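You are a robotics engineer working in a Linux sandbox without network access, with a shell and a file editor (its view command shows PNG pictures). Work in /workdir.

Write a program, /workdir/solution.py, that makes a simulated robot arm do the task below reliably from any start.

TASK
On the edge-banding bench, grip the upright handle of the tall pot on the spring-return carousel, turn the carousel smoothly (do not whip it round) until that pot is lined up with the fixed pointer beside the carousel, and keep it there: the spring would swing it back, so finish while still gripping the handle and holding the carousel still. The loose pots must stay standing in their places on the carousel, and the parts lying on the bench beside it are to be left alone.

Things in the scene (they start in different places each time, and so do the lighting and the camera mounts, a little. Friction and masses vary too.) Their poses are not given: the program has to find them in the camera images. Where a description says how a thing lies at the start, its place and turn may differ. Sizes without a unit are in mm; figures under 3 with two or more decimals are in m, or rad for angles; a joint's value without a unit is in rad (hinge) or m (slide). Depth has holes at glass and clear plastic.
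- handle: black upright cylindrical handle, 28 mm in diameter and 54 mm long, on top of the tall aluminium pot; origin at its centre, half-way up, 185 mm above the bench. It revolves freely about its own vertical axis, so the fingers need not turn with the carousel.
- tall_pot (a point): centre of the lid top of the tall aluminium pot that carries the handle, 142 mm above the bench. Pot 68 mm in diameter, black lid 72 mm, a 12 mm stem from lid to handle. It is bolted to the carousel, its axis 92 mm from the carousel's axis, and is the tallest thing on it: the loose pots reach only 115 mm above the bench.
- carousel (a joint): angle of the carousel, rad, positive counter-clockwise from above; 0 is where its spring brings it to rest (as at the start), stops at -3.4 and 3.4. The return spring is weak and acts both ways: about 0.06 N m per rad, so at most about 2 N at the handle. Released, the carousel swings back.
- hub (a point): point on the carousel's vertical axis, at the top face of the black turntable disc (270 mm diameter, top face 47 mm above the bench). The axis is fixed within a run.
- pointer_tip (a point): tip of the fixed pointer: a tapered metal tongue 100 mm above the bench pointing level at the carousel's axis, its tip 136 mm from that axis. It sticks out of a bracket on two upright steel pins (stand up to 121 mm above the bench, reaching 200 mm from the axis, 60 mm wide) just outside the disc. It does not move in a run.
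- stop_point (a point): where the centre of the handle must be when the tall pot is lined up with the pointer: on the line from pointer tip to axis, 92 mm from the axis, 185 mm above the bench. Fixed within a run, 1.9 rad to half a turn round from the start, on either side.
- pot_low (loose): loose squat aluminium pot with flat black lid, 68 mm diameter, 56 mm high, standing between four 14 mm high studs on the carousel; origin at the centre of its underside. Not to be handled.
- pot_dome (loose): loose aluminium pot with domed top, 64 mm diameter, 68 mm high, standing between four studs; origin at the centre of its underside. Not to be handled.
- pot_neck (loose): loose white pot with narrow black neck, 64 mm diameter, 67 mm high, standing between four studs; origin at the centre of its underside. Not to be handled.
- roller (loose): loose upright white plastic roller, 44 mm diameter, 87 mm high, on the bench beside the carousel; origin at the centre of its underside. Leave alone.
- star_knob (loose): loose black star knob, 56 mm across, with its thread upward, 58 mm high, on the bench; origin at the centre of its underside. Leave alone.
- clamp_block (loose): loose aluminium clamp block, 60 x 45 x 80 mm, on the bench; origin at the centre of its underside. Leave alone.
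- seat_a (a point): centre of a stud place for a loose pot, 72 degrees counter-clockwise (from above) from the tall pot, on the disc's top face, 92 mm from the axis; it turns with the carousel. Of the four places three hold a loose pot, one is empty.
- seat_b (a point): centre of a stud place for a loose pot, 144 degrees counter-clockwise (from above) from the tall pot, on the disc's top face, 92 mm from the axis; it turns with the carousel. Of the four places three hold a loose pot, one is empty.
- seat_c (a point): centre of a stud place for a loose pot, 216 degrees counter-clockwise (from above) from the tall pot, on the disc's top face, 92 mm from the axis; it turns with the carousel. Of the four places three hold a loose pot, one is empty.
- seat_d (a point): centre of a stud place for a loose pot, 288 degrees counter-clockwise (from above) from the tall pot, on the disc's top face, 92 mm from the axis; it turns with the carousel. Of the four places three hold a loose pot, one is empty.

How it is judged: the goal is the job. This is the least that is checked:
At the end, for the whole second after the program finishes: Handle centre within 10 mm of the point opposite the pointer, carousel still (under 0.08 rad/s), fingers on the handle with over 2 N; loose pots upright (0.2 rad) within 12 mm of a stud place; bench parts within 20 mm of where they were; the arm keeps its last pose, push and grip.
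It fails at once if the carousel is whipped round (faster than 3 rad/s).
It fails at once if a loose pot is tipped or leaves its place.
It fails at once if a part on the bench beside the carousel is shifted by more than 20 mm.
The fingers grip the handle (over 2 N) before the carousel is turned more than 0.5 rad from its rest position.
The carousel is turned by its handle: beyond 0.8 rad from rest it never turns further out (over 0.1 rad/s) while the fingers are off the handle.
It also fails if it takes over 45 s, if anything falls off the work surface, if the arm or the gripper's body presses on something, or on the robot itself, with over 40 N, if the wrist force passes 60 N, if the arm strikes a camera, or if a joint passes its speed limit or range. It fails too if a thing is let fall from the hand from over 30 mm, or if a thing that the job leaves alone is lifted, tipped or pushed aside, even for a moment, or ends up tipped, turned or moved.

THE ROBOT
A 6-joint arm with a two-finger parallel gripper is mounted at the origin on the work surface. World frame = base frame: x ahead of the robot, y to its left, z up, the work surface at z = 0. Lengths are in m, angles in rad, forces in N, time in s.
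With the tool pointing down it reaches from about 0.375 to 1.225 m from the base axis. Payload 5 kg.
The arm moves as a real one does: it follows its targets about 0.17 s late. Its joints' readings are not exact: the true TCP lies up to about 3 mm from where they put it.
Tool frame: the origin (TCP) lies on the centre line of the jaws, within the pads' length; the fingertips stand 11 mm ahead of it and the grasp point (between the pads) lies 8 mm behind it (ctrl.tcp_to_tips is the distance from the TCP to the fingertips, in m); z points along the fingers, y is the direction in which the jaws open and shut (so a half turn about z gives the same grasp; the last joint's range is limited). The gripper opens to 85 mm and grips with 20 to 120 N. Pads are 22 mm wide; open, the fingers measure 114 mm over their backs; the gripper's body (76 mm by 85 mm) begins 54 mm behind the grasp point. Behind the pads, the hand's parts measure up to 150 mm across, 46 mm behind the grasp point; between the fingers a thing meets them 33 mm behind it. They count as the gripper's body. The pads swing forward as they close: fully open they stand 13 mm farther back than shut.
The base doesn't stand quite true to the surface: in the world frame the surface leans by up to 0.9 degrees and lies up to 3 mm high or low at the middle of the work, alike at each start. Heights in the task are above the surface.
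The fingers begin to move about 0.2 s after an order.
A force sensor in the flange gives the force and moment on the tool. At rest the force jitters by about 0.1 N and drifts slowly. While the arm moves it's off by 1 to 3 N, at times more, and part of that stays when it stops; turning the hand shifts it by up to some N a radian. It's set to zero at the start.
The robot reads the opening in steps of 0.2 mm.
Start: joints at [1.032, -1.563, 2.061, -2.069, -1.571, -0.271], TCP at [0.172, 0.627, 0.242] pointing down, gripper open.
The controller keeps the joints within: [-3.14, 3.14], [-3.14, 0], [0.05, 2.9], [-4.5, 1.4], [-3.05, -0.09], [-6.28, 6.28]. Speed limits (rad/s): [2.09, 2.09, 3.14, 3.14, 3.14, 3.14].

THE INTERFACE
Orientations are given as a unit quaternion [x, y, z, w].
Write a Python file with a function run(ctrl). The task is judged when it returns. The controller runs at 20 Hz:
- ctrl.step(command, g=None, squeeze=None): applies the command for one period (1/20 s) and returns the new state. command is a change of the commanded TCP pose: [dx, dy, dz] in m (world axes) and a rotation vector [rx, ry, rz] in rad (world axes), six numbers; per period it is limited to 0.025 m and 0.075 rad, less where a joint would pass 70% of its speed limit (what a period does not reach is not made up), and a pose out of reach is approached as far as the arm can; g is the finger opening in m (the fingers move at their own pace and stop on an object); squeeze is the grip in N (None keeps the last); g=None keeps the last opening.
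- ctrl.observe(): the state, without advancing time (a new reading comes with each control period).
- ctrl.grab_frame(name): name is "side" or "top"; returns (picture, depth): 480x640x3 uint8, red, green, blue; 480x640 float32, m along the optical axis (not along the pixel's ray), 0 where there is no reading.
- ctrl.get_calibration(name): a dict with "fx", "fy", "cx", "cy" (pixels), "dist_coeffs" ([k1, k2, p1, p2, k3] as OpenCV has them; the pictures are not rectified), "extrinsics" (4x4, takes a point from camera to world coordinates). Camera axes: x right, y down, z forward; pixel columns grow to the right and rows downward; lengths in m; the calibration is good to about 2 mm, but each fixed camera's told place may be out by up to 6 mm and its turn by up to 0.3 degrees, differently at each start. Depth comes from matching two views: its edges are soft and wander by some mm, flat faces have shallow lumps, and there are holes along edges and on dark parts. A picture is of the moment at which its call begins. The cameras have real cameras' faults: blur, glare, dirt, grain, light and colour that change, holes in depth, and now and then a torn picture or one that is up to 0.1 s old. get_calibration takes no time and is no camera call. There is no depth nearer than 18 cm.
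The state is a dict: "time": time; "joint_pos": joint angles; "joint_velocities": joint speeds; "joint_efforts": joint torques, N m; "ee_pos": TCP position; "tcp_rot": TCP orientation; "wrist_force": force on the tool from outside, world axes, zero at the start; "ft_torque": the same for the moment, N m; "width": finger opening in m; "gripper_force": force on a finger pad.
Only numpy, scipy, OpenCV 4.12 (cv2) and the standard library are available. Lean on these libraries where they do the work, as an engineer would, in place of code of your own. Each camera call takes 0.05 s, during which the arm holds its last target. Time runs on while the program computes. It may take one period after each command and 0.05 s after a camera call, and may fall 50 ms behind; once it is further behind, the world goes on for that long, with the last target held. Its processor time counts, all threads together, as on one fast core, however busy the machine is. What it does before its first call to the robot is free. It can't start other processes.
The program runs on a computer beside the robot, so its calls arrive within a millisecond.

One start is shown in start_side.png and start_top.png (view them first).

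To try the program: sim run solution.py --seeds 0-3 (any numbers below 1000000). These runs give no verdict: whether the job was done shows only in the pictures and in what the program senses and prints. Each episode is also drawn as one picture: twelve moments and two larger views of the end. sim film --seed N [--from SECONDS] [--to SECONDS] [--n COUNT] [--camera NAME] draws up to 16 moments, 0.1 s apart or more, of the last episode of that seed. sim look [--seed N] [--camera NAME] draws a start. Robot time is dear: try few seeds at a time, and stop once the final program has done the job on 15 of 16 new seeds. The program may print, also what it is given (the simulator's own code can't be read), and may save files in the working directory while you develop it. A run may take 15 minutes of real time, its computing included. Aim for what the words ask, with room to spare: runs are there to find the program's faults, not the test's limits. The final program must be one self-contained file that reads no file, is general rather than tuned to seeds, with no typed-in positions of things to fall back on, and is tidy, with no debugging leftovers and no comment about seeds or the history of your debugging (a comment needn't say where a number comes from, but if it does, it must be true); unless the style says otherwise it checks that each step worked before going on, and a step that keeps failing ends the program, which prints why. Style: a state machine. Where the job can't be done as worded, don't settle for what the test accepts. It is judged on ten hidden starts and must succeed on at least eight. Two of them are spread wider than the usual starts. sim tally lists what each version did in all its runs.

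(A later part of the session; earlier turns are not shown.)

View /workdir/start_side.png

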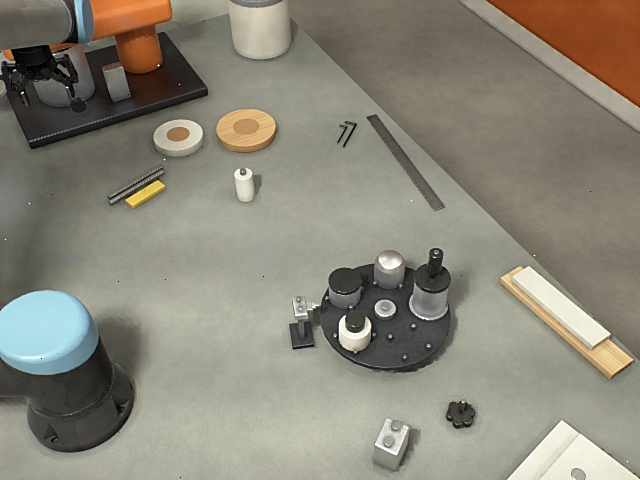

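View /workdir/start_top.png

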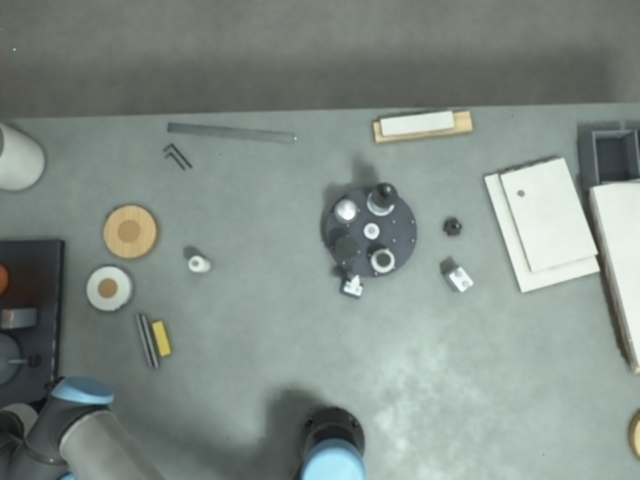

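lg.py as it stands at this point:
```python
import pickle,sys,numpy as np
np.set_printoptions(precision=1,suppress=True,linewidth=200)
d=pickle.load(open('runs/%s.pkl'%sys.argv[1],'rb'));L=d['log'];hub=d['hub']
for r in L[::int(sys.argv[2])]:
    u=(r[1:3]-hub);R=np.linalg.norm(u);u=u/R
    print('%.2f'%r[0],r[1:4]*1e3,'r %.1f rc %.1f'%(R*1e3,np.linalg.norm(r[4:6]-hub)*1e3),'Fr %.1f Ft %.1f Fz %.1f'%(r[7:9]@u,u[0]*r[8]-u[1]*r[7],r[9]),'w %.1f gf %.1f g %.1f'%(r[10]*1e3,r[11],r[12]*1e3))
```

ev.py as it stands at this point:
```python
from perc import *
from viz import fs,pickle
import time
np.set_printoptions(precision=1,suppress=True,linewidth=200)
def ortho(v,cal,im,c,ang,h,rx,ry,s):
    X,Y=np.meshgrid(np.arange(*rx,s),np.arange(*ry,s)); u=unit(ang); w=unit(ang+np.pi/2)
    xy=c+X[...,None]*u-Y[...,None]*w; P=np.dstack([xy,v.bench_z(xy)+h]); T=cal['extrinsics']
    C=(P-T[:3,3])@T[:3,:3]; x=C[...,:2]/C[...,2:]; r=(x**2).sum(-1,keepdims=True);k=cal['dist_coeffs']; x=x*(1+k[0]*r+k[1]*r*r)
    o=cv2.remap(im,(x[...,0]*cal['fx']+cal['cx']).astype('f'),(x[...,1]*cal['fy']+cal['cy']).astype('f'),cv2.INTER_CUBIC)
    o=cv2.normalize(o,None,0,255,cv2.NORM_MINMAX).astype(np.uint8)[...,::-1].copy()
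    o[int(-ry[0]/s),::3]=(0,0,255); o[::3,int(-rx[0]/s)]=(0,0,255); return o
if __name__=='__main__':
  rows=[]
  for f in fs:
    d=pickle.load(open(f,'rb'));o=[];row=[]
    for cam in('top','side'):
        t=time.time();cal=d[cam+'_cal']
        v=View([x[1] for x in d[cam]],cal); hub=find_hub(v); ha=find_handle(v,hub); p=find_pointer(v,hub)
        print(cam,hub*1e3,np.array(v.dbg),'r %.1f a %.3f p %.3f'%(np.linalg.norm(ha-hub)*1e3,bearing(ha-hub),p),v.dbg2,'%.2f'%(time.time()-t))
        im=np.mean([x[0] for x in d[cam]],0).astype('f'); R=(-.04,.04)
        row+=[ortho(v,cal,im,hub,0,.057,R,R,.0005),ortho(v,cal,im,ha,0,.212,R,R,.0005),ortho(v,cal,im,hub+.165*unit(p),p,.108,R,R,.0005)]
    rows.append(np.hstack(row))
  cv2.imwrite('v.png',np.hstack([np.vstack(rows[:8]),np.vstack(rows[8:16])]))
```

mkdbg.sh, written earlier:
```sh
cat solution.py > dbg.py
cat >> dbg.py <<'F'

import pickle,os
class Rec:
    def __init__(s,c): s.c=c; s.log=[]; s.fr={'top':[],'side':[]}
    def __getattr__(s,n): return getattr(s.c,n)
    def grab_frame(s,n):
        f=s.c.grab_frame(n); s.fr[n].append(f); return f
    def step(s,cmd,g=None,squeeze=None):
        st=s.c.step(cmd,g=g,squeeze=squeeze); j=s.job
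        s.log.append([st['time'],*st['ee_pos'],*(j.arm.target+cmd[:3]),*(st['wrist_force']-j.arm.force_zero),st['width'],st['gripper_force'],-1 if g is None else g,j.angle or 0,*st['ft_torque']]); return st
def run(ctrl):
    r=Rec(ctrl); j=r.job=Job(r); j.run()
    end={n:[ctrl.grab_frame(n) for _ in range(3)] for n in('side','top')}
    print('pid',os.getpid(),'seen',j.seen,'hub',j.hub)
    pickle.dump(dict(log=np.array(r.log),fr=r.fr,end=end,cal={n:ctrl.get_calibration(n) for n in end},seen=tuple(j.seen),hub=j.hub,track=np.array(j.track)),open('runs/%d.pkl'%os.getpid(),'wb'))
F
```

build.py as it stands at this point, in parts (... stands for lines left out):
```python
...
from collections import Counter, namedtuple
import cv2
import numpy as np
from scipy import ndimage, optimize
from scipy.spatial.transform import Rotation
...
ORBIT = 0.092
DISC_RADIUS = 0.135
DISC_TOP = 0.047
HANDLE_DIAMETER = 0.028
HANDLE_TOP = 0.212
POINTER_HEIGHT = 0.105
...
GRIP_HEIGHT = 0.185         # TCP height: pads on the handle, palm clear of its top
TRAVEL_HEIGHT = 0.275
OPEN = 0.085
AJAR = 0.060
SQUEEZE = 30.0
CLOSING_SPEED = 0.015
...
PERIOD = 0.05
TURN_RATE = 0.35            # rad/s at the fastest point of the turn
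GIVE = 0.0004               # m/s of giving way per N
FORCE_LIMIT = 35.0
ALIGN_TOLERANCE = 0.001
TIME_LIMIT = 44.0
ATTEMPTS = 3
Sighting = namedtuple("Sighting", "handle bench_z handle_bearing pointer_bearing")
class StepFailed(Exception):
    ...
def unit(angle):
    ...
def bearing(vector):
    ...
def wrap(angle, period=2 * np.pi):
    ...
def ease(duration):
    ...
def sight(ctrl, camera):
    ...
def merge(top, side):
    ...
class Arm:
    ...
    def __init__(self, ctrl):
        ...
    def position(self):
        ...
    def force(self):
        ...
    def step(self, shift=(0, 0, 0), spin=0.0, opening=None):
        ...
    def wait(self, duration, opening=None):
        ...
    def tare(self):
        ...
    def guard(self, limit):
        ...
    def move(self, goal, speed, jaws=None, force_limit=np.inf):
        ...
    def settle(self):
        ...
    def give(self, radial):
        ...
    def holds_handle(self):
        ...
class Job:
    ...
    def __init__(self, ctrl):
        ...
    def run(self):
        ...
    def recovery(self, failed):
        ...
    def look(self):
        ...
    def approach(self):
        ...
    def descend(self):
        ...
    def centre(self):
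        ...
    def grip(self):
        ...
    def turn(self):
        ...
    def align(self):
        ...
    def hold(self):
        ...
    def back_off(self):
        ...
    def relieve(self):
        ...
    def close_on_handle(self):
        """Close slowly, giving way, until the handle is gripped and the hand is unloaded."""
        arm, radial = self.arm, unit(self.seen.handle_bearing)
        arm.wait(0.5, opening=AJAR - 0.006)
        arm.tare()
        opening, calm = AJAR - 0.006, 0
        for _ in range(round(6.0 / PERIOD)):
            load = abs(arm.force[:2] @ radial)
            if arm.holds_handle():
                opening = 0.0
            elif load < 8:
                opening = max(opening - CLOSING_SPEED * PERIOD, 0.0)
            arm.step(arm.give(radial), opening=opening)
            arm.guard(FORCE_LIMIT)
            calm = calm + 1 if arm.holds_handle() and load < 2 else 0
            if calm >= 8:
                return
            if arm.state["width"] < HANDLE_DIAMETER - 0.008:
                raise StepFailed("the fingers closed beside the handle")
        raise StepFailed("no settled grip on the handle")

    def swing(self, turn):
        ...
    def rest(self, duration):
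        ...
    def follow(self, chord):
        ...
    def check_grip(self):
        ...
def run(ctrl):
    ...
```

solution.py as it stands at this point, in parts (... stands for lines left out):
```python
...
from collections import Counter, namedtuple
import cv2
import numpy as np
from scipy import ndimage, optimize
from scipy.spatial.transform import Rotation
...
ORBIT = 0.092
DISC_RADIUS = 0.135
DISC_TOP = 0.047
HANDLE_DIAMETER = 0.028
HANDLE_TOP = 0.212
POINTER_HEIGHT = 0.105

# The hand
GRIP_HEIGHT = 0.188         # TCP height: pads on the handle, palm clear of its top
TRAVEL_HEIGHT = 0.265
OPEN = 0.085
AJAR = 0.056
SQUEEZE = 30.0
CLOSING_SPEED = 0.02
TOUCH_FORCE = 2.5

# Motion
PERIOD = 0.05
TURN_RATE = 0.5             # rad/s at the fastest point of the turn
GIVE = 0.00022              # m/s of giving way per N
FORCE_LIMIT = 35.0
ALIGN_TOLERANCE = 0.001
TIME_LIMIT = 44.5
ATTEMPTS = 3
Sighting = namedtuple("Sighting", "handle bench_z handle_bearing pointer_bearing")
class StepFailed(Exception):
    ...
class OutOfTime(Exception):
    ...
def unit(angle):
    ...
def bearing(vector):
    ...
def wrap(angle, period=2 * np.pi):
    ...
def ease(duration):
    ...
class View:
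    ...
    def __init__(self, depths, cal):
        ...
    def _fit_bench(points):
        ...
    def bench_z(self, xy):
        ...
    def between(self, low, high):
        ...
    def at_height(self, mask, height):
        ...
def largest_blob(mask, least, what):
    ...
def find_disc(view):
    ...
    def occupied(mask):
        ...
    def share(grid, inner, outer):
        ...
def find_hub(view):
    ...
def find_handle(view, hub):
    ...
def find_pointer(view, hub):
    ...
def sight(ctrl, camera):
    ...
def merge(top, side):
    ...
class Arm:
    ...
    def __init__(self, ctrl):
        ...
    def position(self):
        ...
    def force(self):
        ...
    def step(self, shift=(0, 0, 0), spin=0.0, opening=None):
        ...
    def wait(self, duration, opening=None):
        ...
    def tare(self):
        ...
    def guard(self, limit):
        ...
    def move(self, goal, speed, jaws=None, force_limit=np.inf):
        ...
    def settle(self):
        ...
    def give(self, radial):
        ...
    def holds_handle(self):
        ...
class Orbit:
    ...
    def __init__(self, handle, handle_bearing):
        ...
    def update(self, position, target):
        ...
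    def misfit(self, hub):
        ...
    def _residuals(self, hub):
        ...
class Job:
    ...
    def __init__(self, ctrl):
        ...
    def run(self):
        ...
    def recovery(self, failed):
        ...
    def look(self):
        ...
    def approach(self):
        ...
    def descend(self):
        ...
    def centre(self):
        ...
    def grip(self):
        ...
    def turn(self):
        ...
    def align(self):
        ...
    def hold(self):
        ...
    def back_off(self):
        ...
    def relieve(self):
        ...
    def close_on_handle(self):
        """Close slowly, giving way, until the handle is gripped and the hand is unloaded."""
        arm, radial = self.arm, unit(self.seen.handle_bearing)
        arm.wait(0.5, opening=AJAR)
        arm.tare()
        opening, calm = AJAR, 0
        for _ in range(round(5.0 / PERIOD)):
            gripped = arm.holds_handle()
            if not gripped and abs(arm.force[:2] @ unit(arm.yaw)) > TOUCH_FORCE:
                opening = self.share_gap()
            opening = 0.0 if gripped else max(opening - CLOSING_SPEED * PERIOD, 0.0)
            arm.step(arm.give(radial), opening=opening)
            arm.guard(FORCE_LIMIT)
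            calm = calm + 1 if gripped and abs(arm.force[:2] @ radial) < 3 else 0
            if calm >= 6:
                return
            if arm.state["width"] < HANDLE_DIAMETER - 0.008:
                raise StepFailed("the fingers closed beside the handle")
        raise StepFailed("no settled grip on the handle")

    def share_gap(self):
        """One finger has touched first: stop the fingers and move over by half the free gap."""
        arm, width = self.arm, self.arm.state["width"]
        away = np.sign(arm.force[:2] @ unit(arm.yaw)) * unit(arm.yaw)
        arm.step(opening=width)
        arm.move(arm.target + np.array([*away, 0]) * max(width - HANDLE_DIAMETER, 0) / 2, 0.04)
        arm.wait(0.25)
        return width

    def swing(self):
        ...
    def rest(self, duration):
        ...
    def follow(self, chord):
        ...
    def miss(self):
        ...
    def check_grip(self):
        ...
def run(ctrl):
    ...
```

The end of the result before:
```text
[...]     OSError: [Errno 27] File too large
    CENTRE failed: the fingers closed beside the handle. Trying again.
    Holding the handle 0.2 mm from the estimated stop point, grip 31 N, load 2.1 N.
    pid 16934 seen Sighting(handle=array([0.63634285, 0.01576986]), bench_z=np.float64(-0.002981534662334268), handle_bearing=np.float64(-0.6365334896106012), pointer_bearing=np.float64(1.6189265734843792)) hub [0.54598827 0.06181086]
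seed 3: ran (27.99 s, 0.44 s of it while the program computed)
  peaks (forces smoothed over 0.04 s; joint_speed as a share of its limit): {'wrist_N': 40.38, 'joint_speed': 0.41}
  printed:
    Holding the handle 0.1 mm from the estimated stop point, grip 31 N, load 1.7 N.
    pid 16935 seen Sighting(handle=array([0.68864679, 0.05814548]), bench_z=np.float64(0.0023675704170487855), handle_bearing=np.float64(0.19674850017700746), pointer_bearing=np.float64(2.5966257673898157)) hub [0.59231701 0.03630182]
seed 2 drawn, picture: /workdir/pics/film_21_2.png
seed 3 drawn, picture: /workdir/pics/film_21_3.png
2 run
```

```bash
cd /workdir; python3 lg.py 16935 1 | sed -n '118,260p'; python3 lg.py 16935 8 | tail -32
```

```text
6.98 [688.7  58.1 190.4] r 98.8 rc 98.8 Fr 0.0 Ft 0.4 Fz -0.2 w 56.1 gf 0.0 g 55.0
7.03 [688.6  58.1 190.4] r 98.8 rc 98.8 Fr -0.2 Ft -0.0 Fz -0.5 w 56.1 gf 0.0 g 54.0
7.08 [688.7  58.1 190.4] r 98.8 rc 98.8 Fr 0.0 Ft -0.0 Fz -0.3 w 56.1 gf 0.0 g 53.0
7.13 [688.7  58.1 190.4] r 98.8 rc 98.8 Fr -0.1 Ft -0.1 Fz -0.3 w 56.1 gf 0.0 g 52.0
7.18 [688.6  58.1 190.4] r 98.8 rc 98.8 Fr 0.3 Ft 0.2 Fz -0.4 w 54.9 gf 0.0 g 51.0
7.23 [688.6  58.1 190.4] r 98.8 rc 98.8 Fr -0.0 Ft -0.3 Fz -0.0 w 54.0 gf 0.0 g 50.0
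7.28 [688.6  58.1 190.4] r 98.8 rc 98.8 Fr 0.0 Ft -0.4 Fz -0.0 w 53.1 gf 0.0 g 49.0
7.33 [688.7  58.1 190.4] r 98.8 rc 98.8 Fr -0.2 Ft -0.0 Fz -0.3 w 52.0 gf 0.0 g 48.0
7.38 [688.7  58.1 190.4] r 98.8 rc 98.8 Fr -0.2 Ft 0.1 Fz -0.2 w 51.1 gf 0.0 g 47.0
7.43 [688.6  58.1 190.4] r 98.8 rc 98.8 Fr 0.1 Ft 0.2 Fz -0.4 w 49.9 gf 0.0 g 46.0
7.48 [688.6  58.1 190.3] r 98.8 rc 98.8 Fr -0.4 Ft -0.2 Fz -0.5 w 49.0 gf 0.0 g 45.0
7.53 [688.7  58.1 190.3] r 98.8 rc 98.8 Fr -0.1 Ft 0.0 Fz -0.4 w 48.1 gf 0.0 g 44.0
7.58 [688.6  58.1 190.3] r 98.8 rc 98.8 Fr -0.0 Ft -0.3 Fz -0.4 w 47.0 gf 0.0 g 43.0
7.63 [688.6  58.1 190.3] r 98.8 rc 98.8 Fr 0.4 Ft -0.2 Fz -0.5 w 46.1 gf 0.0 g 42.0
7.68 [688.6  58.1 190.3] r 98.8 rc 98.8 Fr -0.2 Ft 0.3 Fz 0.1 w 45.1 gf 0.0 g 41.0
7.73 [688.6  58.1 190.3] r 98.8 rc 98.8 Fr 0.1 Ft -0.3 Fz -0.1 w 44.0 gf 0.0 g 40.0
7.78 [688.6  58.1 190.3] r 98.8 rc 98.8 Fr 0.3 Ft -0.2 Fz -0.4 w 43.1 gf 0.0 g 39.0
7.83 [688.6  58.1 190.3] r 98.8 rc 98.8 Fr -0.0 Ft -0.0 Fz -0.6 w 42.0 gf 0.0 g 38.0
7.88 [688.6  58.1 190.3] r 98.7 rc 98.8 Fr -4.6 Ft -0.2 Fz 3.7 w 41.0 gf 2.3 g 37.0
7.93 [688.4  58.  190.4] r 98.5 rc 98.8 Fr -12.7 Ft -0.4 Fz 10.2 w 40.1 gf 6.4 g 41.0
7.98 [688.1  57.9 190.4] r 98.2 rc 98.3 Fr -21.1 Ft 0.1 Fz 15.7 w 39.2 gf 10.4 g -1000.0
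8.03 [687.8  57.8 190.5] r 97.9 rc 97.1 Fr -27.4 Ft -0.3 Fz 21.6 w 38.3 gf 13.7 g -1000.0
8.08 [687.4  57.7 190.5] r 97.4 rc 95.5 Fr -29.6 Ft -0.3 Fz 23.4 w 37.4 gf 14.7 g -1000.0
8.13 [687.4  57.8 190.6] r 97.5 rc 93.9 Fr -0.2 Ft -0.7 Fz -0.9 w 40.8 gf 0.0 g -1000.0
8.18 [686.6  57.7 190.5] r 96.7 rc 92.7 Fr 0.0 Ft -1.2 Fz -1.4 w 41.0 gf 0.0 g -1000.0
8.23 [685.5  57.5 190.4] r 95.5 rc 92.3 Fr -0.1 Ft -0.1 Fz -1.5 w 41.0 gf 0.0 g -1000.0
8.28 [684.3  57.3 190.3] r 94.4 rc 92.3 Fr 0.1 Ft 0.3 Fz -1.2 w 41.0 gf 0.0 g -1000.0
8.33 [683.5  57.1 190.3] r 93.5 rc 92.3 Fr 0.1 Ft -0.8 Fz -1.5 w 41.0 gf 0.0 g -1000.0
8.38 [683.   57.  190.3] r 93.0 rc 92.3 Fr -0.3 Ft -0.6 Fz -1.0 w 41.0 gf 0.0 g -1000.0
8.43 [682.7  57.  190.3] r 92.7 rc 92.3 Fr -0.0 Ft -0.6 Fz -1.3 w 41.0 gf 0.0 g -1000.0
8.48 [682.5  56.9 190.3] r 92.5 rc 92.3 Fr -0.2 Ft -0.2 Fz -1.6 w 41.0 gf 0.0 g -1000.0
8.53 [682.4  56.9 190.3] r 92.4 rc 92.3 Fr -0.2 Ft -0.3 Fz -1.7 w 41.0 gf 0.0 g 40.0
8.58 [682.3  56.9 190.3] r 92.3 rc 92.3 Fr -0.2 Ft -0.1 Fz -1.8 w 41.0 gf 0.0 g 39.0
8.63 [682.3  56.9 190.3] r 92.3 rc 92.3 Fr -0.1 Ft 0.3 Fz -2.5 w 41.0 gf 0.0 g 38.0
8.68 [682.3  56.9 190.3] r 92.3 rc 92.3 Fr -0.1 Ft 0.4 Fz -1.8 w 41.0 gf 0.0 g 37.0
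8.73 [682.3  56.9 190.3] r 92.3 rc 92.2 Fr -0.3 Ft -0.0 Fz -1.8 w 40.1 gf 0.0 g 36.0
8.78 [682.3  56.9 190.3] r 92.3 rc 92.2 Fr -0.1 Ft 0.3 Fz -1.5 w 39.0 gf 0.0 g 35.0
8.83 [682.3  56.9 190.2] r 92.3 rc 92.2 Fr -0.4 Ft -0.1 Fz -1.3 w 38.1 gf 0.0 g 34.0
8.88 [682.2  56.9 190.2] r 92.2 rc 92.2 Fr -0.5 Ft -0.1 Fz -1.9 w 37.2 gf 0.0 g 33.0
8.93 [682.2  56.9 190.2] r 92.2 rc 92.2 Fr -0.0 Ft 0.3 Fz -1.7 w 36.0 gf 0.0 g 32.0
8.98 [682.2  56.9 190.2] r 92.2 rc 92.2 Fr 0.1 Ft -0.0 Fz -1.8 w 35.1 gf 0.0 g 31.0
9.03 [682.2  56.9 190.2] r 92.2 rc 92.2 Fr -0.0 Ft 0.4 Fz -2.2 w 34.0 gf 0.0 g 30.0
9.08 [682.2  56.9 190.1] r 92.2 rc 92.2 Fr 0.1 Ft 0.4 Fz -1.9 w 33.1 gf 0.0 g 29.0
9.13 [682.2  56.9 190.1] r 92.2 rc 92.2 Fr 0.2 Ft 0.0 Fz -2.1 w 32.1 gf 0.0 g 28.0
9.18 [682.2  56.9 190.1] r 92.2 rc 92.2 Fr -0.2 Ft 0.1 Fz -2.0 w 31.0 gf 0.0 g 27.0
9.23 [682.2  56.9 190.1] r 92.2 rc 92.2 Fr -0.2 Ft 0.1 Fz -1.9 w 30.1 gf 0.0 g 26.0
9.28 [682.2  56.9 190.1] r 92.2 rc 92.2 Fr -0.1 Ft 0.0 Fz -1.7 w 29.2 gf 0.0 g 25.0
9.33 [682.2  56.8 190. ] r 92.2 rc 92.2 Fr -2.9 Ft 0.4 Fz 0.9 w 28.0 gf 2.0 g 24.0
9.38 [682.2  56.8 190.1] r 92.2 rc 92.2 Fr -4.6 Ft 0.3 Fz 2.3 w 27.6 gf 21.6 g 28.0
9.43 [682.2  56.8 190.1] r 92.2 rc 92.2 Fr -5.1 Ft 0.6 Fz 3.0 w 27.4 gf 31.3 g -1000.0
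9.48 [682.2  56.8 190.1] r 92.2 rc 92.2 Fr -5.3 Ft 0.3 Fz 3.3 w 27.4 gf 31.3 g -1000.0
9.53 [682.2  56.8 190.1] r 92.2 rc 92.2 Fr -5.1 Ft 0.5 Fz 3.2 w 27.4 gf 31.3 g -1000.0
9.58 [682.2  56.8 190. ] r 92.2 rc 92.2 Fr -2.0 Ft 0.2 Fz -0.2 w 28.0 gf 3.0 g -1000.0
9.63 [682.2  56.8 190. ] r 92.2 rc 92.2 Fr -2.8 Ft 0.3 Fz 0.5 w 28.0 gf 2.7 g -1000.0
9.68 [682.2  56.8 190. ] r 92.2 rc 92.2 Fr -2.7 Ft 0.4 Fz 0.2 w 28.0 gf 2.7 g -1000.0
9.73 [682.2  56.8 190. ] r 92.2 rc 92.2 Fr -2.6 Ft 0.2 Fz 0.5 w 28.0 gf 2.7 g -1000.0
9.78 [682.2  56.8 190. ] r 92.2 rc 92.2 Fr -2.6 Ft 0.2 Fz 0.5 w 28.0 gf 2.7 g -1000.0
9.83 [682.2  56.8 190. ] r 92.2 rc 92.2 Fr -2.7 Ft 0.0 Fz 0.5 w 28.0 gf 2.7 g -1000.0
9.88 [682.2  56.8 190. ] r 92.2 rc 92.2 Fr -2.7 Ft -0.0 Fz 0.8 w 28.0 gf 2.7 g 27.0
9.93 [682.2  56.8 190. ] r 92.2 rc 92.2 Fr -2.8 Ft -0.2 Fz 0.7 w 28.0 gf 2.7 g 28.0
9.98 [682.2  56.8 190. ] r 92.2 rc 92.2 Fr -2.4 Ft -0.1 Fz 0.5 w 28.0 gf 2.6 g -1000.0
10.03 [682.2  56.8 190. ] r 92.2 rc 92.2 Fr -2.2 Ft 0.4 Fz -0.0 w 28.0 gf 2.6 g -1000.0
10.08 [682.2  56.8 190.1] r 92.2 rc 92.2 Fr -4.3 Ft 0.2 Fz 1.8 w 27.6 gf 21.5 g -1000.0
10.13 [682.2  56.8 190. ] r 92.2 rc 92.2 Fr -2.1 Ft 0.0 Fz 0.2 w 28.0 gf 2.8 g -1000.0
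10.18 [682.2  56.8 190. ] r 92.2 rc 92.2 Fr -1.9 Ft 0.2 Fz 0.2 w 28.0 gf 2.6 g -1000.0
10.23 [682.2  56.8 190. ] r 92.2 rc 92.2 Fr -2.0 Ft -0.2 Fz 0.1 w 28.0 gf 2.6 g -1000.0
10.28 [682.2  56.8 190. ] r 92.2 rc 92.2 Fr -2.1 Ft 0.1 Fz 0.4 w 28.0 gf 2.6 g -1000.0
10.33 [682.2  56.8 190. ] r 92.2 rc 92.2 Fr -1.4 Ft 0.1 Fz -0.2 w 28.0 gf 2.6 g -1000.0
10.38 [682.2  56.8 190. ] r 92.2 rc 92.2 Fr -2.1 Ft -0.1 Fz 0.2 w 28.0 gf 2.6 g -1000.0
10.43 [682.2  56.8 190. ] r 92.2 rc 92.1 Fr -1.9 Ft 0.3 Fz -0.1 w 28.0 gf 2.6 g 27.0
10.48 [682.2  56.8 190. ] r 92.2 rc 92.1 Fr -2.0 Ft -0.1 Fz -0.1 w 28.0 gf 2.5 g 26.0
10.53 [682.2  56.8 190. ] r 92.2 rc 92.1 Fr -1.5 Ft 0.1 Fz 0.0 w 28.0 gf 2.5 g 25.0
10.58 [682.1  56.8 190. ] r 92.1 rc 92.1 Fr -0.9 Ft -0.1 Fz -0.2 w 28.0 gf 2.5 g 24.0
10.63 [682.1  56.8 190.1] r 92.1 rc 92.1 Fr -2.9 Ft 0.4 Fz 1.5 w 27.6 gf 21.5 g 23.0
10.68 [682.1  56.8 190.1] r 92.1 rc 92.0 Fr -2.6 Ft 0.0 Fz 1.3 w 27.4 gf 31.3 g 0.0
10.73 [682.1  56.8 190.1] r 92.1 rc 92.0 Fr -2.0 Ft -0.3 Fz 0.8 w 27.4 gf 31.3 g 0.0
10.78 [682.1  56.8 190.2] r 92.1 rc 92.0 Fr -1.7 Ft -0.2 Fz 0.6 w 27.4 gf 31.2 g 0.0
10.83 [682.1  56.8 190.2] r 92.1 rc 92.0 Fr -1.2 Ft 0.0 Fz 0.4 w 27.4 gf 31.2 g 0.0
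10.88 [682.1  56.8 190.2] r 92.1 rc 92.0 Fr -0.7 Ft -0.4 Fz -0.0 w 27.4 gf 31.1 g 0.0
10.93 [682.1  56.8 190.2] r 92.1 rc 91.9 Fr -0.1 Ft -0.2 Fz -0.4 w 27.4 gf 31.1 g 0.0
10.98 [682.1  56.8 190.2] r 92.1 rc 91.9 Fr 0.2 Ft -0.2 Fz -0.5 w 27.4 gf 31.1 g 56.0
11.03 [682.1  56.8 190.2] r 92.1 rc 91.9 Fr 0.1 Ft -0.0 Fz -0.6 w 27.4 gf 31.1 g 56.0
11.08 [682.1  56.8 190.2] r 92.1 rc 91.9 Fr 0.7 Ft -0.1 Fz -1.0 w 27.4 gf 31.1 g 56.0
11.13 [682.1  56.8 190.2] r 92.1 rc 91.9 Fr 0.7 Ft -0.1 Fz -0.9 w 27.4 gf 31.1 g 56.0
11.18 [682.   56.8 190.1] r 92.0 rc 91.9 Fr 0.1 Ft 0.3 Fz -1.6 w 33.3 gf 0.0 g 56.0
11.23 [681.9  56.8 190. ] r 91.9 rc 91.9 Fr -0.4 Ft -0.6 Fz -1.7 w 40.6 gf 0.0 g 56.0
11.28 [681.9  56.8 190. ] r 91.9 rc 91.9 Fr -0.1 Ft -0.2 Fz -2.0 w 48.1 gf 0.0 g 56.0
11.33 [681.9  56.8 190. ] r 91.9 rc 91.9 Fr -0.1 Ft -0.0 Fz -1.8 w 54.9 gf 0.0 g 56.0
11.38 [682.   56.8 190. ] r 92.0 rc 91.9 Fr -0.4 Ft 0.2 Fz -1.8 w 55.9 gf 0.0 g 56.0
11.43 [682.   56.8 190. ] r 92.0 rc 91.9 Fr -0.2 Ft -0.0 Fz -1.9 w 56.1 gf 0.0 g 56.0
11.48 [681.9  56.8 190. ] r 91.9 rc 91.9 Fr -0.7 Ft -0.2 Fz -1.8 w 56.1 gf 0.0 g -1000.0
11.53 [681.9  56.8 190. ] r 91.9 rc 91.9 Fr -0.5 Ft 0.1 Fz -1.7 w 56.1 gf 0.0 g -1000.0
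11.58 [681.9  56.8 190. ] r 91.9 rc 91.9 Fr -0.7 Ft 0.2 Fz -1.6 w 56.1 gf 0.0 g -1000.0
11.63 [681.9  56.8 190. ] r 91.9 rc 91.9 Fr -0.6 Ft 0.0 Fz -1.1 w 56.1 gf 0.0 g -1000.0
11.68 [681.9  56.8 190. ] r 91.9 rc 91.9 Fr -0.4 Ft -0.1 Fz -2.1 w 56.1 gf 0.0 g -1000.0
11.73 [681.9  56.8 190. ] r 91.9 rc 91.9 Fr -0.1 Ft -0.3 Fz -1.9 w 56.1 gf 0.0 g -1000.0
11.78 [681.9  56.8 190. ] r 91.9 rc 91.9 Fr -0.9 Ft -0.5 Fz -1.4 w 56.1 gf 0.0 g -1000.0
11.83 [681.9  56.8 190. ] r 91.9 rc 91.9 Fr -0.3 Ft -0.3 Fz -1.8 w 56.1 gf 0.0 g -1000.0
11.88 [681.9  56.8 190. ] r 91.9 rc 91.9 Fr 0.7 Ft -0.1 Fz -1.2 w 56.1 gf 0.0 g -1000.0
11.93 [681.9  56.8 190. ] r 91.9 rc 91.9 Fr 1.5 Ft -0.0 Fz -1.0 w 56.1 gf 0.0 g -1000.0
11.98 [681.9  56.8 190. ] r 91.9 rc 91.9 Fr 0.5 Ft -0.2 Fz -2.0 w 56.1 gf 0.0 g -1000.0
12.03 [681.9  56.8 190. ] r 91.9 rc 91.9 Fr 0.2 Ft -0.2 Fz -1.6 w 56.1 gf 0.0 g -1000.0
12.08 [681.9  56.8 190. ] r 91.9 rc 91.9 Fr 0.5 Ft -0.3 Fz -1.2 w 56.1 gf 0.0 g -1000.0
12.13 [681.9  56.8 190. ] r 91.9 rc 91.9 Fr 0.8 Ft -0.2 Fz -1.6 w 56.1 gf 0.0 g -1000.0
12.18 [681.9  56.8 190. ] r 91.9 rc 91.9 Fr -0.2 Ft -0.7 Fz -0.6 w 56.1 gf 0.0 g -1000.0
12.23 [681.9  56.8 190. ] r 91.9 rc 91.9 Fr 0.8 Ft -1.7 Fz -1.0 w 56.1 gf 0.0 g -1000.0
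12.28 [681.9  56.8 190. ] r 91.9 rc 91.9 Fr 0.5 Ft -0.4 Fz -0.9 w 56.1 gf 0.0 g -1000.0
12.33 [681.9  56.8 190. ] r 91.9 rc 91.9 Fr 0.9 Ft -1.2 Fz -1.1 w 56.1 gf 0.0 g -1000.0
12.38 [681.9  56.8 190. ] r 91.9 rc 91.9 Fr 1.0 Ft -0.6 Fz -0.6 w 56.1 gf 0.0 g -1000.0
12.43 [681.9  56.8 190. ] r 91.9 rc 91.9 Fr 0.6 Ft -0.3 Fz -1.9 w 56.1 gf 0.0 g -1000.0
12.48 [681.9  56.8 190. ] r 91.9 rc 91.9 Fr 1.3 Ft -0.8 Fz -1.7 w 56.1 gf 0.0 g -1000.0
12.53 [682.   56.8 190. ] r 91.9 rc 91.9 Fr 0.7 Ft -1.3 Fz -0.9 w 56.1 gf 0.0 g -1000.0
12.58 [681.9  56.8 190. ] r 91.9 rc 91.9 Fr 1.1 Ft -1.5 Fz -2.0 w 56.1 gf 0.0 g -1000.0
12.63 [681.9  56.8 190. ] r 91.9 rc 91.9 Fr 1.0 Ft -1.7 Fz -1.3 w 56.1 gf 0.0 g -1000.0
12.68 [681.9  56.8 190. ] r 91.9 rc 91.9 Fr 0.7 Ft -1.3 Fz -0.7 w 56.1 gf 0.0 g -1000.0
12.73 [681.9  56.8 190. ] r 91.9 rc 91.9 Fr 1.0 Ft -1.6 Fz -1.4 w 56.1 gf 0.0 g -1000.0
12.78 [681.9  56.8 190. ] r 91.9 rc 91.9 Fr 0.3 Ft -1.4 Fz -1.0 w 56.1 gf 0.0 g -1000.0
12.83 [681.9  56.8 190. ] r 91.9 rc 91.9 Fr 0.4 Ft -2.5 Fz -1.3 w 56.1 gf 0.0 g -1000.0
12.88 [681.9  56.8 190. ] r 91.9 rc 91.9 Fr 0.9 Ft -1.6 Fz -2.0 w 56.1 gf 0.0 g -1000.0
12.93 [681.9  56.8 190. ] r 91.9 rc 91.9 Fr 1.6 Ft -1.4 Fz -1.6 w 56.1 gf 0.0 g -1000.0
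12.98 [681.9  56.8 190. ] r 91.9 rc 91.9 Fr 1.2 Ft -2.1 Fz -1.6 w 56.1 gf 0.0 g -1000.0
13.03 [681.9  56.8 190. ] r 91.9 rc 91.9 Fr 1.0 Ft -2.3 Fz -1.4 w 56.1 gf 0.0 g -1000.0
13.08 [681.9  56.8 190. ] r 91.9 rc 91.9 Fr 0.4 Ft -2.2 Fz -1.6 w 56.1 gf 0.0 g -1000.0
13.13 [681.9  56.8 190. ] r 91.9 rc 91.9 Fr 0.5 Ft -2.9 Fz -1.0 w 56.1 gf 0.0 g -1000.0
13.18 [681.9  56.8 190. ] r 91.9 rc 91.9 Fr 0.6 Ft -2.7 Fz -1.3 w 56.1 gf 0.0 g -1000.0
13.23 [682.   56.8 190. ] r 91.9 rc 91.9 Fr 0.2 Ft -3.3 Fz -1.5 w 56.1 gf 0.0 g -1000.0
13.28 [681.9  56.8 190. ] r 91.9 rc 91.9 Fr 0.5 Ft -3.3 Fz -1.2 w 56.1 gf 0.0 g -1000.0
13.33 [681.9  56.8 190. ] r 91.9 rc 91.9 Fr 0.2 Ft -2.2 Fz -1.7 w 56.1 gf 0.0 g -1000.0
13.38 [682.   56.8 190. ] r 92.0 rc 91.9 Fr 1.6 Ft -3.4 Fz -1.4 w 56.1 gf 0.0 g 56.0
13.43 [681.9  56.8 190. ] r 91.9 rc 91.9 Fr 1.2 Ft -3.2 Fz -1.2 w 56.1 gf 0.0 g 56.0
13.48 [681.9  56.8 190. ] r 91.9 rc 91.9 Fr 1.0 Ft -2.9 Fz -0.8 w 56.1 gf 0.0 g 56.0
13.53 [681.9  56.8 190. ] r 91.9 rc 91.9 Fr 0.9 Ft -2.4 Fz -1.5 w 56.1 gf 0.0 g 56.0
13.58 [681.9  56.8 190. ] r 91.9 rc 91.9 Fr 0.8 Ft -2.4 Fz -1.9 w 56.1 gf 0.0 g 56.0
13.63 [681.9  56.8 190. ] r 91.9 rc 91.9 Fr 1.4 Ft -2.1 Fz -1.6 w 56.1 gf 0.0 g 56.0
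13.68 [681.9  56.8 190. ] r 91.9 rc 91.9 Fr 1.3 Ft -2.6 Fz -1.2 w 56.1 gf 0.0 g 56.0
13.73 [681.9  56.8 190. ] r 91.9 rc 91.9 Fr 0.9 Ft -2.6 Fz -1.0 w 56.1 gf 0.0 g 56.0
13.78 [681.9  56.8 190. ] r 91.9 rc 91.9 Fr 0.7 Ft -2.7 Fz -1.4 w 56.1 gf 0.0 g 56.0
13.83 [681.9  56.8 190. ] r 91.9 rc 91.9 Fr 1.2 Ft -2.3 Fz -1.1 w 56.1 gf 0.0 g 56.0
13.88 [681.9  56.8 190. ] r 91.9 rc 91.9 Fr 1.1 Ft -2.1 Fz -1.4 w 56.1 gf 0.0 g -1000.0
13.93 [681.9  56.8 190. ] r 91.9 rc 91.9 Fr 0.9 Ft -2.6 Fz -1.4 w 56.1 gf 0.0 g -1000.0
13.98 [681.9  56.8 190. ] r 91.9 rc 91.9 Fr 0.7 Ft -2.3 Fz -1.4 w 56.1 gf 0.0 g -1000.0
14.03 [681.9  56.8 190. ] r 91.9 rc 91.9 Fr 0.7 Ft -2.6 Fz -1.2 w 56.1 gf 0.0 g -1000.0
14.08 [681.9  56.8 190. ] r 91.9 rc 91.9 Fr 0.2 Ft 0.1 Fz -0.2 w 56.1 gf 0.0 g 55.0
13.93 [681.9  56.8 190. ] r 91.9 rc 91.9 Fr 0.9 Ft -2.6 Fz -1.4 w 56.1 gf 0.0 g -1000.0
14.33 [681.9  56.8 190. ] r 91.9 rc 91.9 Fr -0.1 Ft 0.6 Fz 0.4 w 54.0 gf 0.0 g 50.0
14.73 [682.   56.8 190. ] r 92.0 rc 92.0 Fr -0.1 Ft 0.3 Fz 0.1 w 46.1 gf 0.0 g 42.0
15.13 [681.9  56.8 190. ] r 91.9 rc 91.9 Fr -0.2 Ft 0.3 Fz -0.2 w 38.1 gf 0.0 g 34.0
15.53 [681.9  56.8 190. ] r 91.9 rc 91.9 Fr 0.0 Ft -0.2 Fz -0.5 w 30.1 gf 0.0 g 26.0
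15.93 [681.9  57.1 190. ] r 91.9 rc 91.9 Fr 0.0 Ft -0.4 Fz 1.1 w 29.0 gf 0.0 g -1000.0
16.33 [681.9  57.3 190. ] r 92.0 rc 92.0 Fr 0.5 Ft 2.6 Fz 1.3 w 28.0 gf 1.3 g 24.0
16.73 [681.9  57.3 190. ] r 92.0 rc 92.0 Fr -0.3 Ft -0.6 Fz -0.2 w 28.0 gf 0.0 g -1000.0
17.13 [681.9  57.3 190.1] r 92.0 rc 91.9 Fr -1.5 Ft -0.3 Fz 1.9 w 27.4 gf 31.4 g 0.0
17.53 [681.8  57.3 190.1] r 91.9 rc 91.9 Fr 0.6 Ft -0.6 Fz 0.0 w 27.4 gf 31.2 g -1000.0
17.93 [681.5  58.8 190.1] r 92.0 rc 92.0 Fr -0.2 Ft -0.5 Fz 0.6 w 27.4 gf 31.2 g -1000.0
18.33 [680.3  63.  190.1] r 92.0 rc 92.1 Fr -0.9 Ft -1.0 Fz 0.8 w 27.4 gf 31.1 g -1000.0
18.73 [678.   70.  190.1] r 92.0 rc 92.2 Fr -2.6 Ft -0.7 Fz 0.5 w 27.4 gf 31.1 g -1000.0
19.13 [673.8  79.  190.1] r 92.0 rc 92.2 Fr -2.8 Ft -0.4 Fz -0.3 w 27.4 gf 31.1 g -1000.0
19.53 [667.4  89.5 190.1] r 92.0 rc 92.2 Fr -1.8 Ft -1.4 Fz -1.1 w 27.4 gf 31.0 g -1000.0
19.93 [658.2 100.5 190. ] r 92.0 rc 92.2 Fr -1.0 Ft -0.0 Fz -1.1 w 27.4 gf 31.0 g -1000.0
20.33 [646.2 110.9 189.9] r 92.0 rc 92.1 Fr -0.6 Ft 0.1 Fz -1.6 w 27.4 gf 30.9 g -1000.0
20.73 [631.5 119.5 189.7] r 92.0 rc 92.1 Fr -0.8 Ft -0.2 Fz -1.4 w 27.4 gf 30.9 g -1000.0
21.13 [614.8 125.5 189.5] r 92.0 rc 92.1 Fr 0.3 Ft -1.1 Fz -1.6 w 27.4 gf 30.9 g -1000.0
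21.53 [597.  128.2 189.4] r 92.0 rc 92.1 Fr -0.1 Ft -0.8 Fz -2.3 w 27.4 gf 30.9 g -1000.0
21.93 [579.3 127.3 189.2] r 92.0 rc 92.1 Fr -1.0 Ft -0.7 Fz -1.7 w 27.4 gf 30.9 g -1000.0
22.33 [562.7 123.4 189. ] r 92.0 rc 92.0 Fr 1.1 Ft -0.7 Fz -1.1 w 27.4 gf 30.9 g -1000.0
22.73 [548.3 117.1 188.8] r 92.0 rc 92.0 Fr -0.3 Ft -1.7 Fz -1.5 w 27.4 gf 30.9 g -1000.0
23.13 [536.5 109.4 188.7] r 92.0 rc 92.0 Fr 1.0 Ft -1.1 Fz -1.4 w 27.4 gf 30.9 g -1000.0
23.53 [527.4 101.5 188.6] r 92.0 rc 92.0 Fr 0.5 Ft -1.2 Fz -1.6 w 27.4 gf 30.9 g -1000.0
23.93 [520.9  94.3 188.5] r 92.0 rc 92.0 Fr -0.3 Ft -1.8 Fz -0.6 w 27.4 gf 30.9 g -1000.0
24.33 [516.7  88.7 188.5] r 92.0 rc 92.0 Fr 1.0 Ft -1.9 Fz -0.5 w 27.4 gf 30.9 g -1000.0
24.73 [514.4  85.2 188.4] r 92.0 rc 92.0 Fr -0.1 Ft -1.1 Fz -0.6 w 27.4 gf 30.9 g -1000.0
25.13 [513.7  84.1 188.4] r 92.0 rc 92.0 Fr 0.6 Ft -2.0 Fz -0.0 w 27.4 gf 30.9 g -1000.0
25.53 [513.7  84.1 188.4] r 92.0 rc 92.1 Fr -0.1 Ft -1.8 Fz -0.5 w 27.4 gf 30.9 g -1000.0
25.93 [513.7  84.1 188.4] r 92.0 rc 92.1 Fr -0.0 Ft -1.9 Fz 0.0 w 27.4 gf 30.9 g -1000.0
26.33 [513.7  84.1 188.4] r 92.0 rc 92.1 Fr 0.1 Ft -1.7 Fz -0.2 w 27.4 gf 30.9 g -1000.0
```

```bash
cd /workdir; cat > patch2.py <<'EOF'
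s=open('solution.py').read()
def rep(a,b):
    global s
    assert s.count(a)==1,a
    s=s.replace(a,b)
rep("CLOSING_SPEED = 0.02\n","CLOSING_SPEED = 0.014\n")
rep("TOUCH_FORCE = 2.5","TOUCH_FORCE = 2.0")
rep('''            if not gripped and abs(arm.force[:2] @ unit(arm.yaw)) > TOUCH_FORCE:
''','''            ajar = arm.state["width"] > HANDLE_DIAMETER + 0.001
            if ajar and abs(arm.force[:2] @ unit(arm.yaw)) > TOUCH_FORCE:
''')
rep('''        arm.step(opening=width)
        arm.move(arm.target + np.array([*away, 0]) * max(width - HANDLE_DIAMETER, 0) / 2, 0.04)
        arm.wait(0.25)
''','''        arm.step(np.array([*away, 0]) * min((width - HANDLE_DIAMETER) / 2, 0.012), opening=width)
        arm.wait(0.4)
''')
rep("round(5.0 / PERIOD)","round(6.0 / PERIOD)")
open('solution.py','w').write(s)
EOF
python3 patch2.py
python3 - <<'E'
s=open('mkdbg.sh').read()
s=s.replace("fr=r.fr,","fr={n:v[:7] for n,v in r.fr.items()},").replace("print('pid',os.getpid(),'seen',j.seen,'hub',j.orbit.hub)","b=j.seen.handle_bearing; e=j.seen.handle-ORBIT*unit(b)-j.orbit.hub; print('pid',os.getpid(),'vision err rad/tan mm %.1f %.1f turn %.2f'%(1e3*e@unit(b),1e3*e@unit(b+np.pi/2),j.goal-b))")
open('mkdbg.sh','w').write(s)
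E
sh mkdbg.sh
cat dbg.py > dbg_off.py; cat >> dbg_off.py <<'E'
_m=merge
def merge(a,b):
    s=_m(a,b); return s._replace(handle=s.handle+.007*unit(s.handle_bearing)+.006*unit(s.handle_bearing+np.pi/2))
E
sim run dbg_off.py --seeds 3;  sim run dbg.py --seeds 4-7
```

```text
seed 3: ran (26.48 s, 0.38 s of it while the program computed)
  peaks (forces smoothed over 0.04 s; joint_speed as a share of its limit): {'wrist_N': 11.95, 'joint_speed': 0.41}
  printed:
    Holding the handle 0.1 mm from the estimated stop point, grip 30 N, load 2.2 N.
    pid 21497 vision err rad/tan mm 5.8 1.9 turn 2.40
seed 3 drawn, picture: /workdir/pics/film_22_3.png
1 run
seed 4: ran (26.34 s, 0.44 s of it while the program computed)
  peaks (forces smoothed over 0.04 s; joint_speed as a share of its limit): {'wrist_N': 13.02, 'joint_speed': 0.41}
  printed:
    Holding the handle 0.1 mm from the estimated stop point, grip 30 N, load 1.2 N.
    pid 22865 vision err rad/tan mm -1.4 0.3 turn 2.39
seed 5: ran (25.49 s, 0.39 s of it while the program computed)
  peaks (forces smoothed over 0.04 s; joint_speed as a share of its limit): {'wrist_N': 12.91, 'joint_speed': 0.41}
  printed:
    Holding the handle 0.1 mm from the estimated stop point, grip 30 N, load 1.2 N.
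    pid 22866 vision err rad/tan mm 2.4 5.8 turn 2.11
seed 6: ran (26.78 s, 0.38 s of it while the program computed)
  peaks (forces smoothed over 0.04 s; joint_speed as a share of its limit): {'wrist_N': 3.06, 'joint_speed': 0.41}
  printed:
    Holding the handle 0.1 mm from the estimated stop point, grip 30 N, load 2.5 N.
    pid 22867 vision err rad/tan mm -0.1 2.2 turn 2.74
seed 7: ran (25.85 s, 0.45 s of it while the program computed)
  peaks (forces smoothed over 0.04 s; joint_speed as a share of its limit): {'wrist_N': 9.26, 'joint_speed': 0.41}
  printed:
    Holding the handle 0.1 mm from the estimated stop point, grip 30 N, load 2.7 N.
    pid 22868 vision err rad/tan mm -3.8 3.3 turn -2.30
seed 4 drawn, picture: /workdir/pics/film_26_4.png
seed 5 drawn, picture: /workdir/pics/film_26_5.png
seed 6 drawn, picture: /workdir/pics/film_26_6.png
seed 7 drawn, picture: /workdir/pics/film_26_7.png
4 run
```

```bash
cd /workdir; cat > chk.py <<'E'
import sys,pickle,cv2,numpy as np
from solution import *
from ev import ortho
rows=[]
for pid in sys.argv[1:]:
    d=pickle.load(open('runs/%s.pkl'%pid,'rb'));cal=d['cal']['side']
    v=View([f[1] for f in d['fr']['side']],cal);hub=find_hub(v);p=d['seen'][3]
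    im=np.mean([f[0] for f in d['fr']['side']],0).astype('f');en=np.mean([f[0] for f in d['end']['side']],0).astype('f')
    hub=hub+np.array([.0015,.003])
    R=(-.05,.05);s=.0005;g=lambda a:255*(a/255)**.6
    a=ortho(v,cal,g(im),hub,p,.057,(-.035,.035),R,s);cv2.circle(a,(70,100),46,(0,255,0),1)
    b=ortho(v,cal,g(en),hub+ORBIT*unit(p),p,.142,R,R,s);cv2.circle(b,(100,100),72,(0,255,0),1)
    c=ortho(v,cal,g(im),hub+.165*unit(p),p,.108,(-.035,.035),R,s)
    rows.append(np.hstack([a,b,c]))
while len(rows)%3: rows.append(rows[0]*0)
cv2.imwrite('v.png',cv2.resize(np.vstack([np.hstack(rows[i:i+3]) for i in range(0,len(rows),3)]),None,fx=1.35,fy=1.35))
E
python3 chk.py 15671 21497 22865 22866 22867 22868
```

View /workdir/v.png

View /workdir/pics/film_26_7.png

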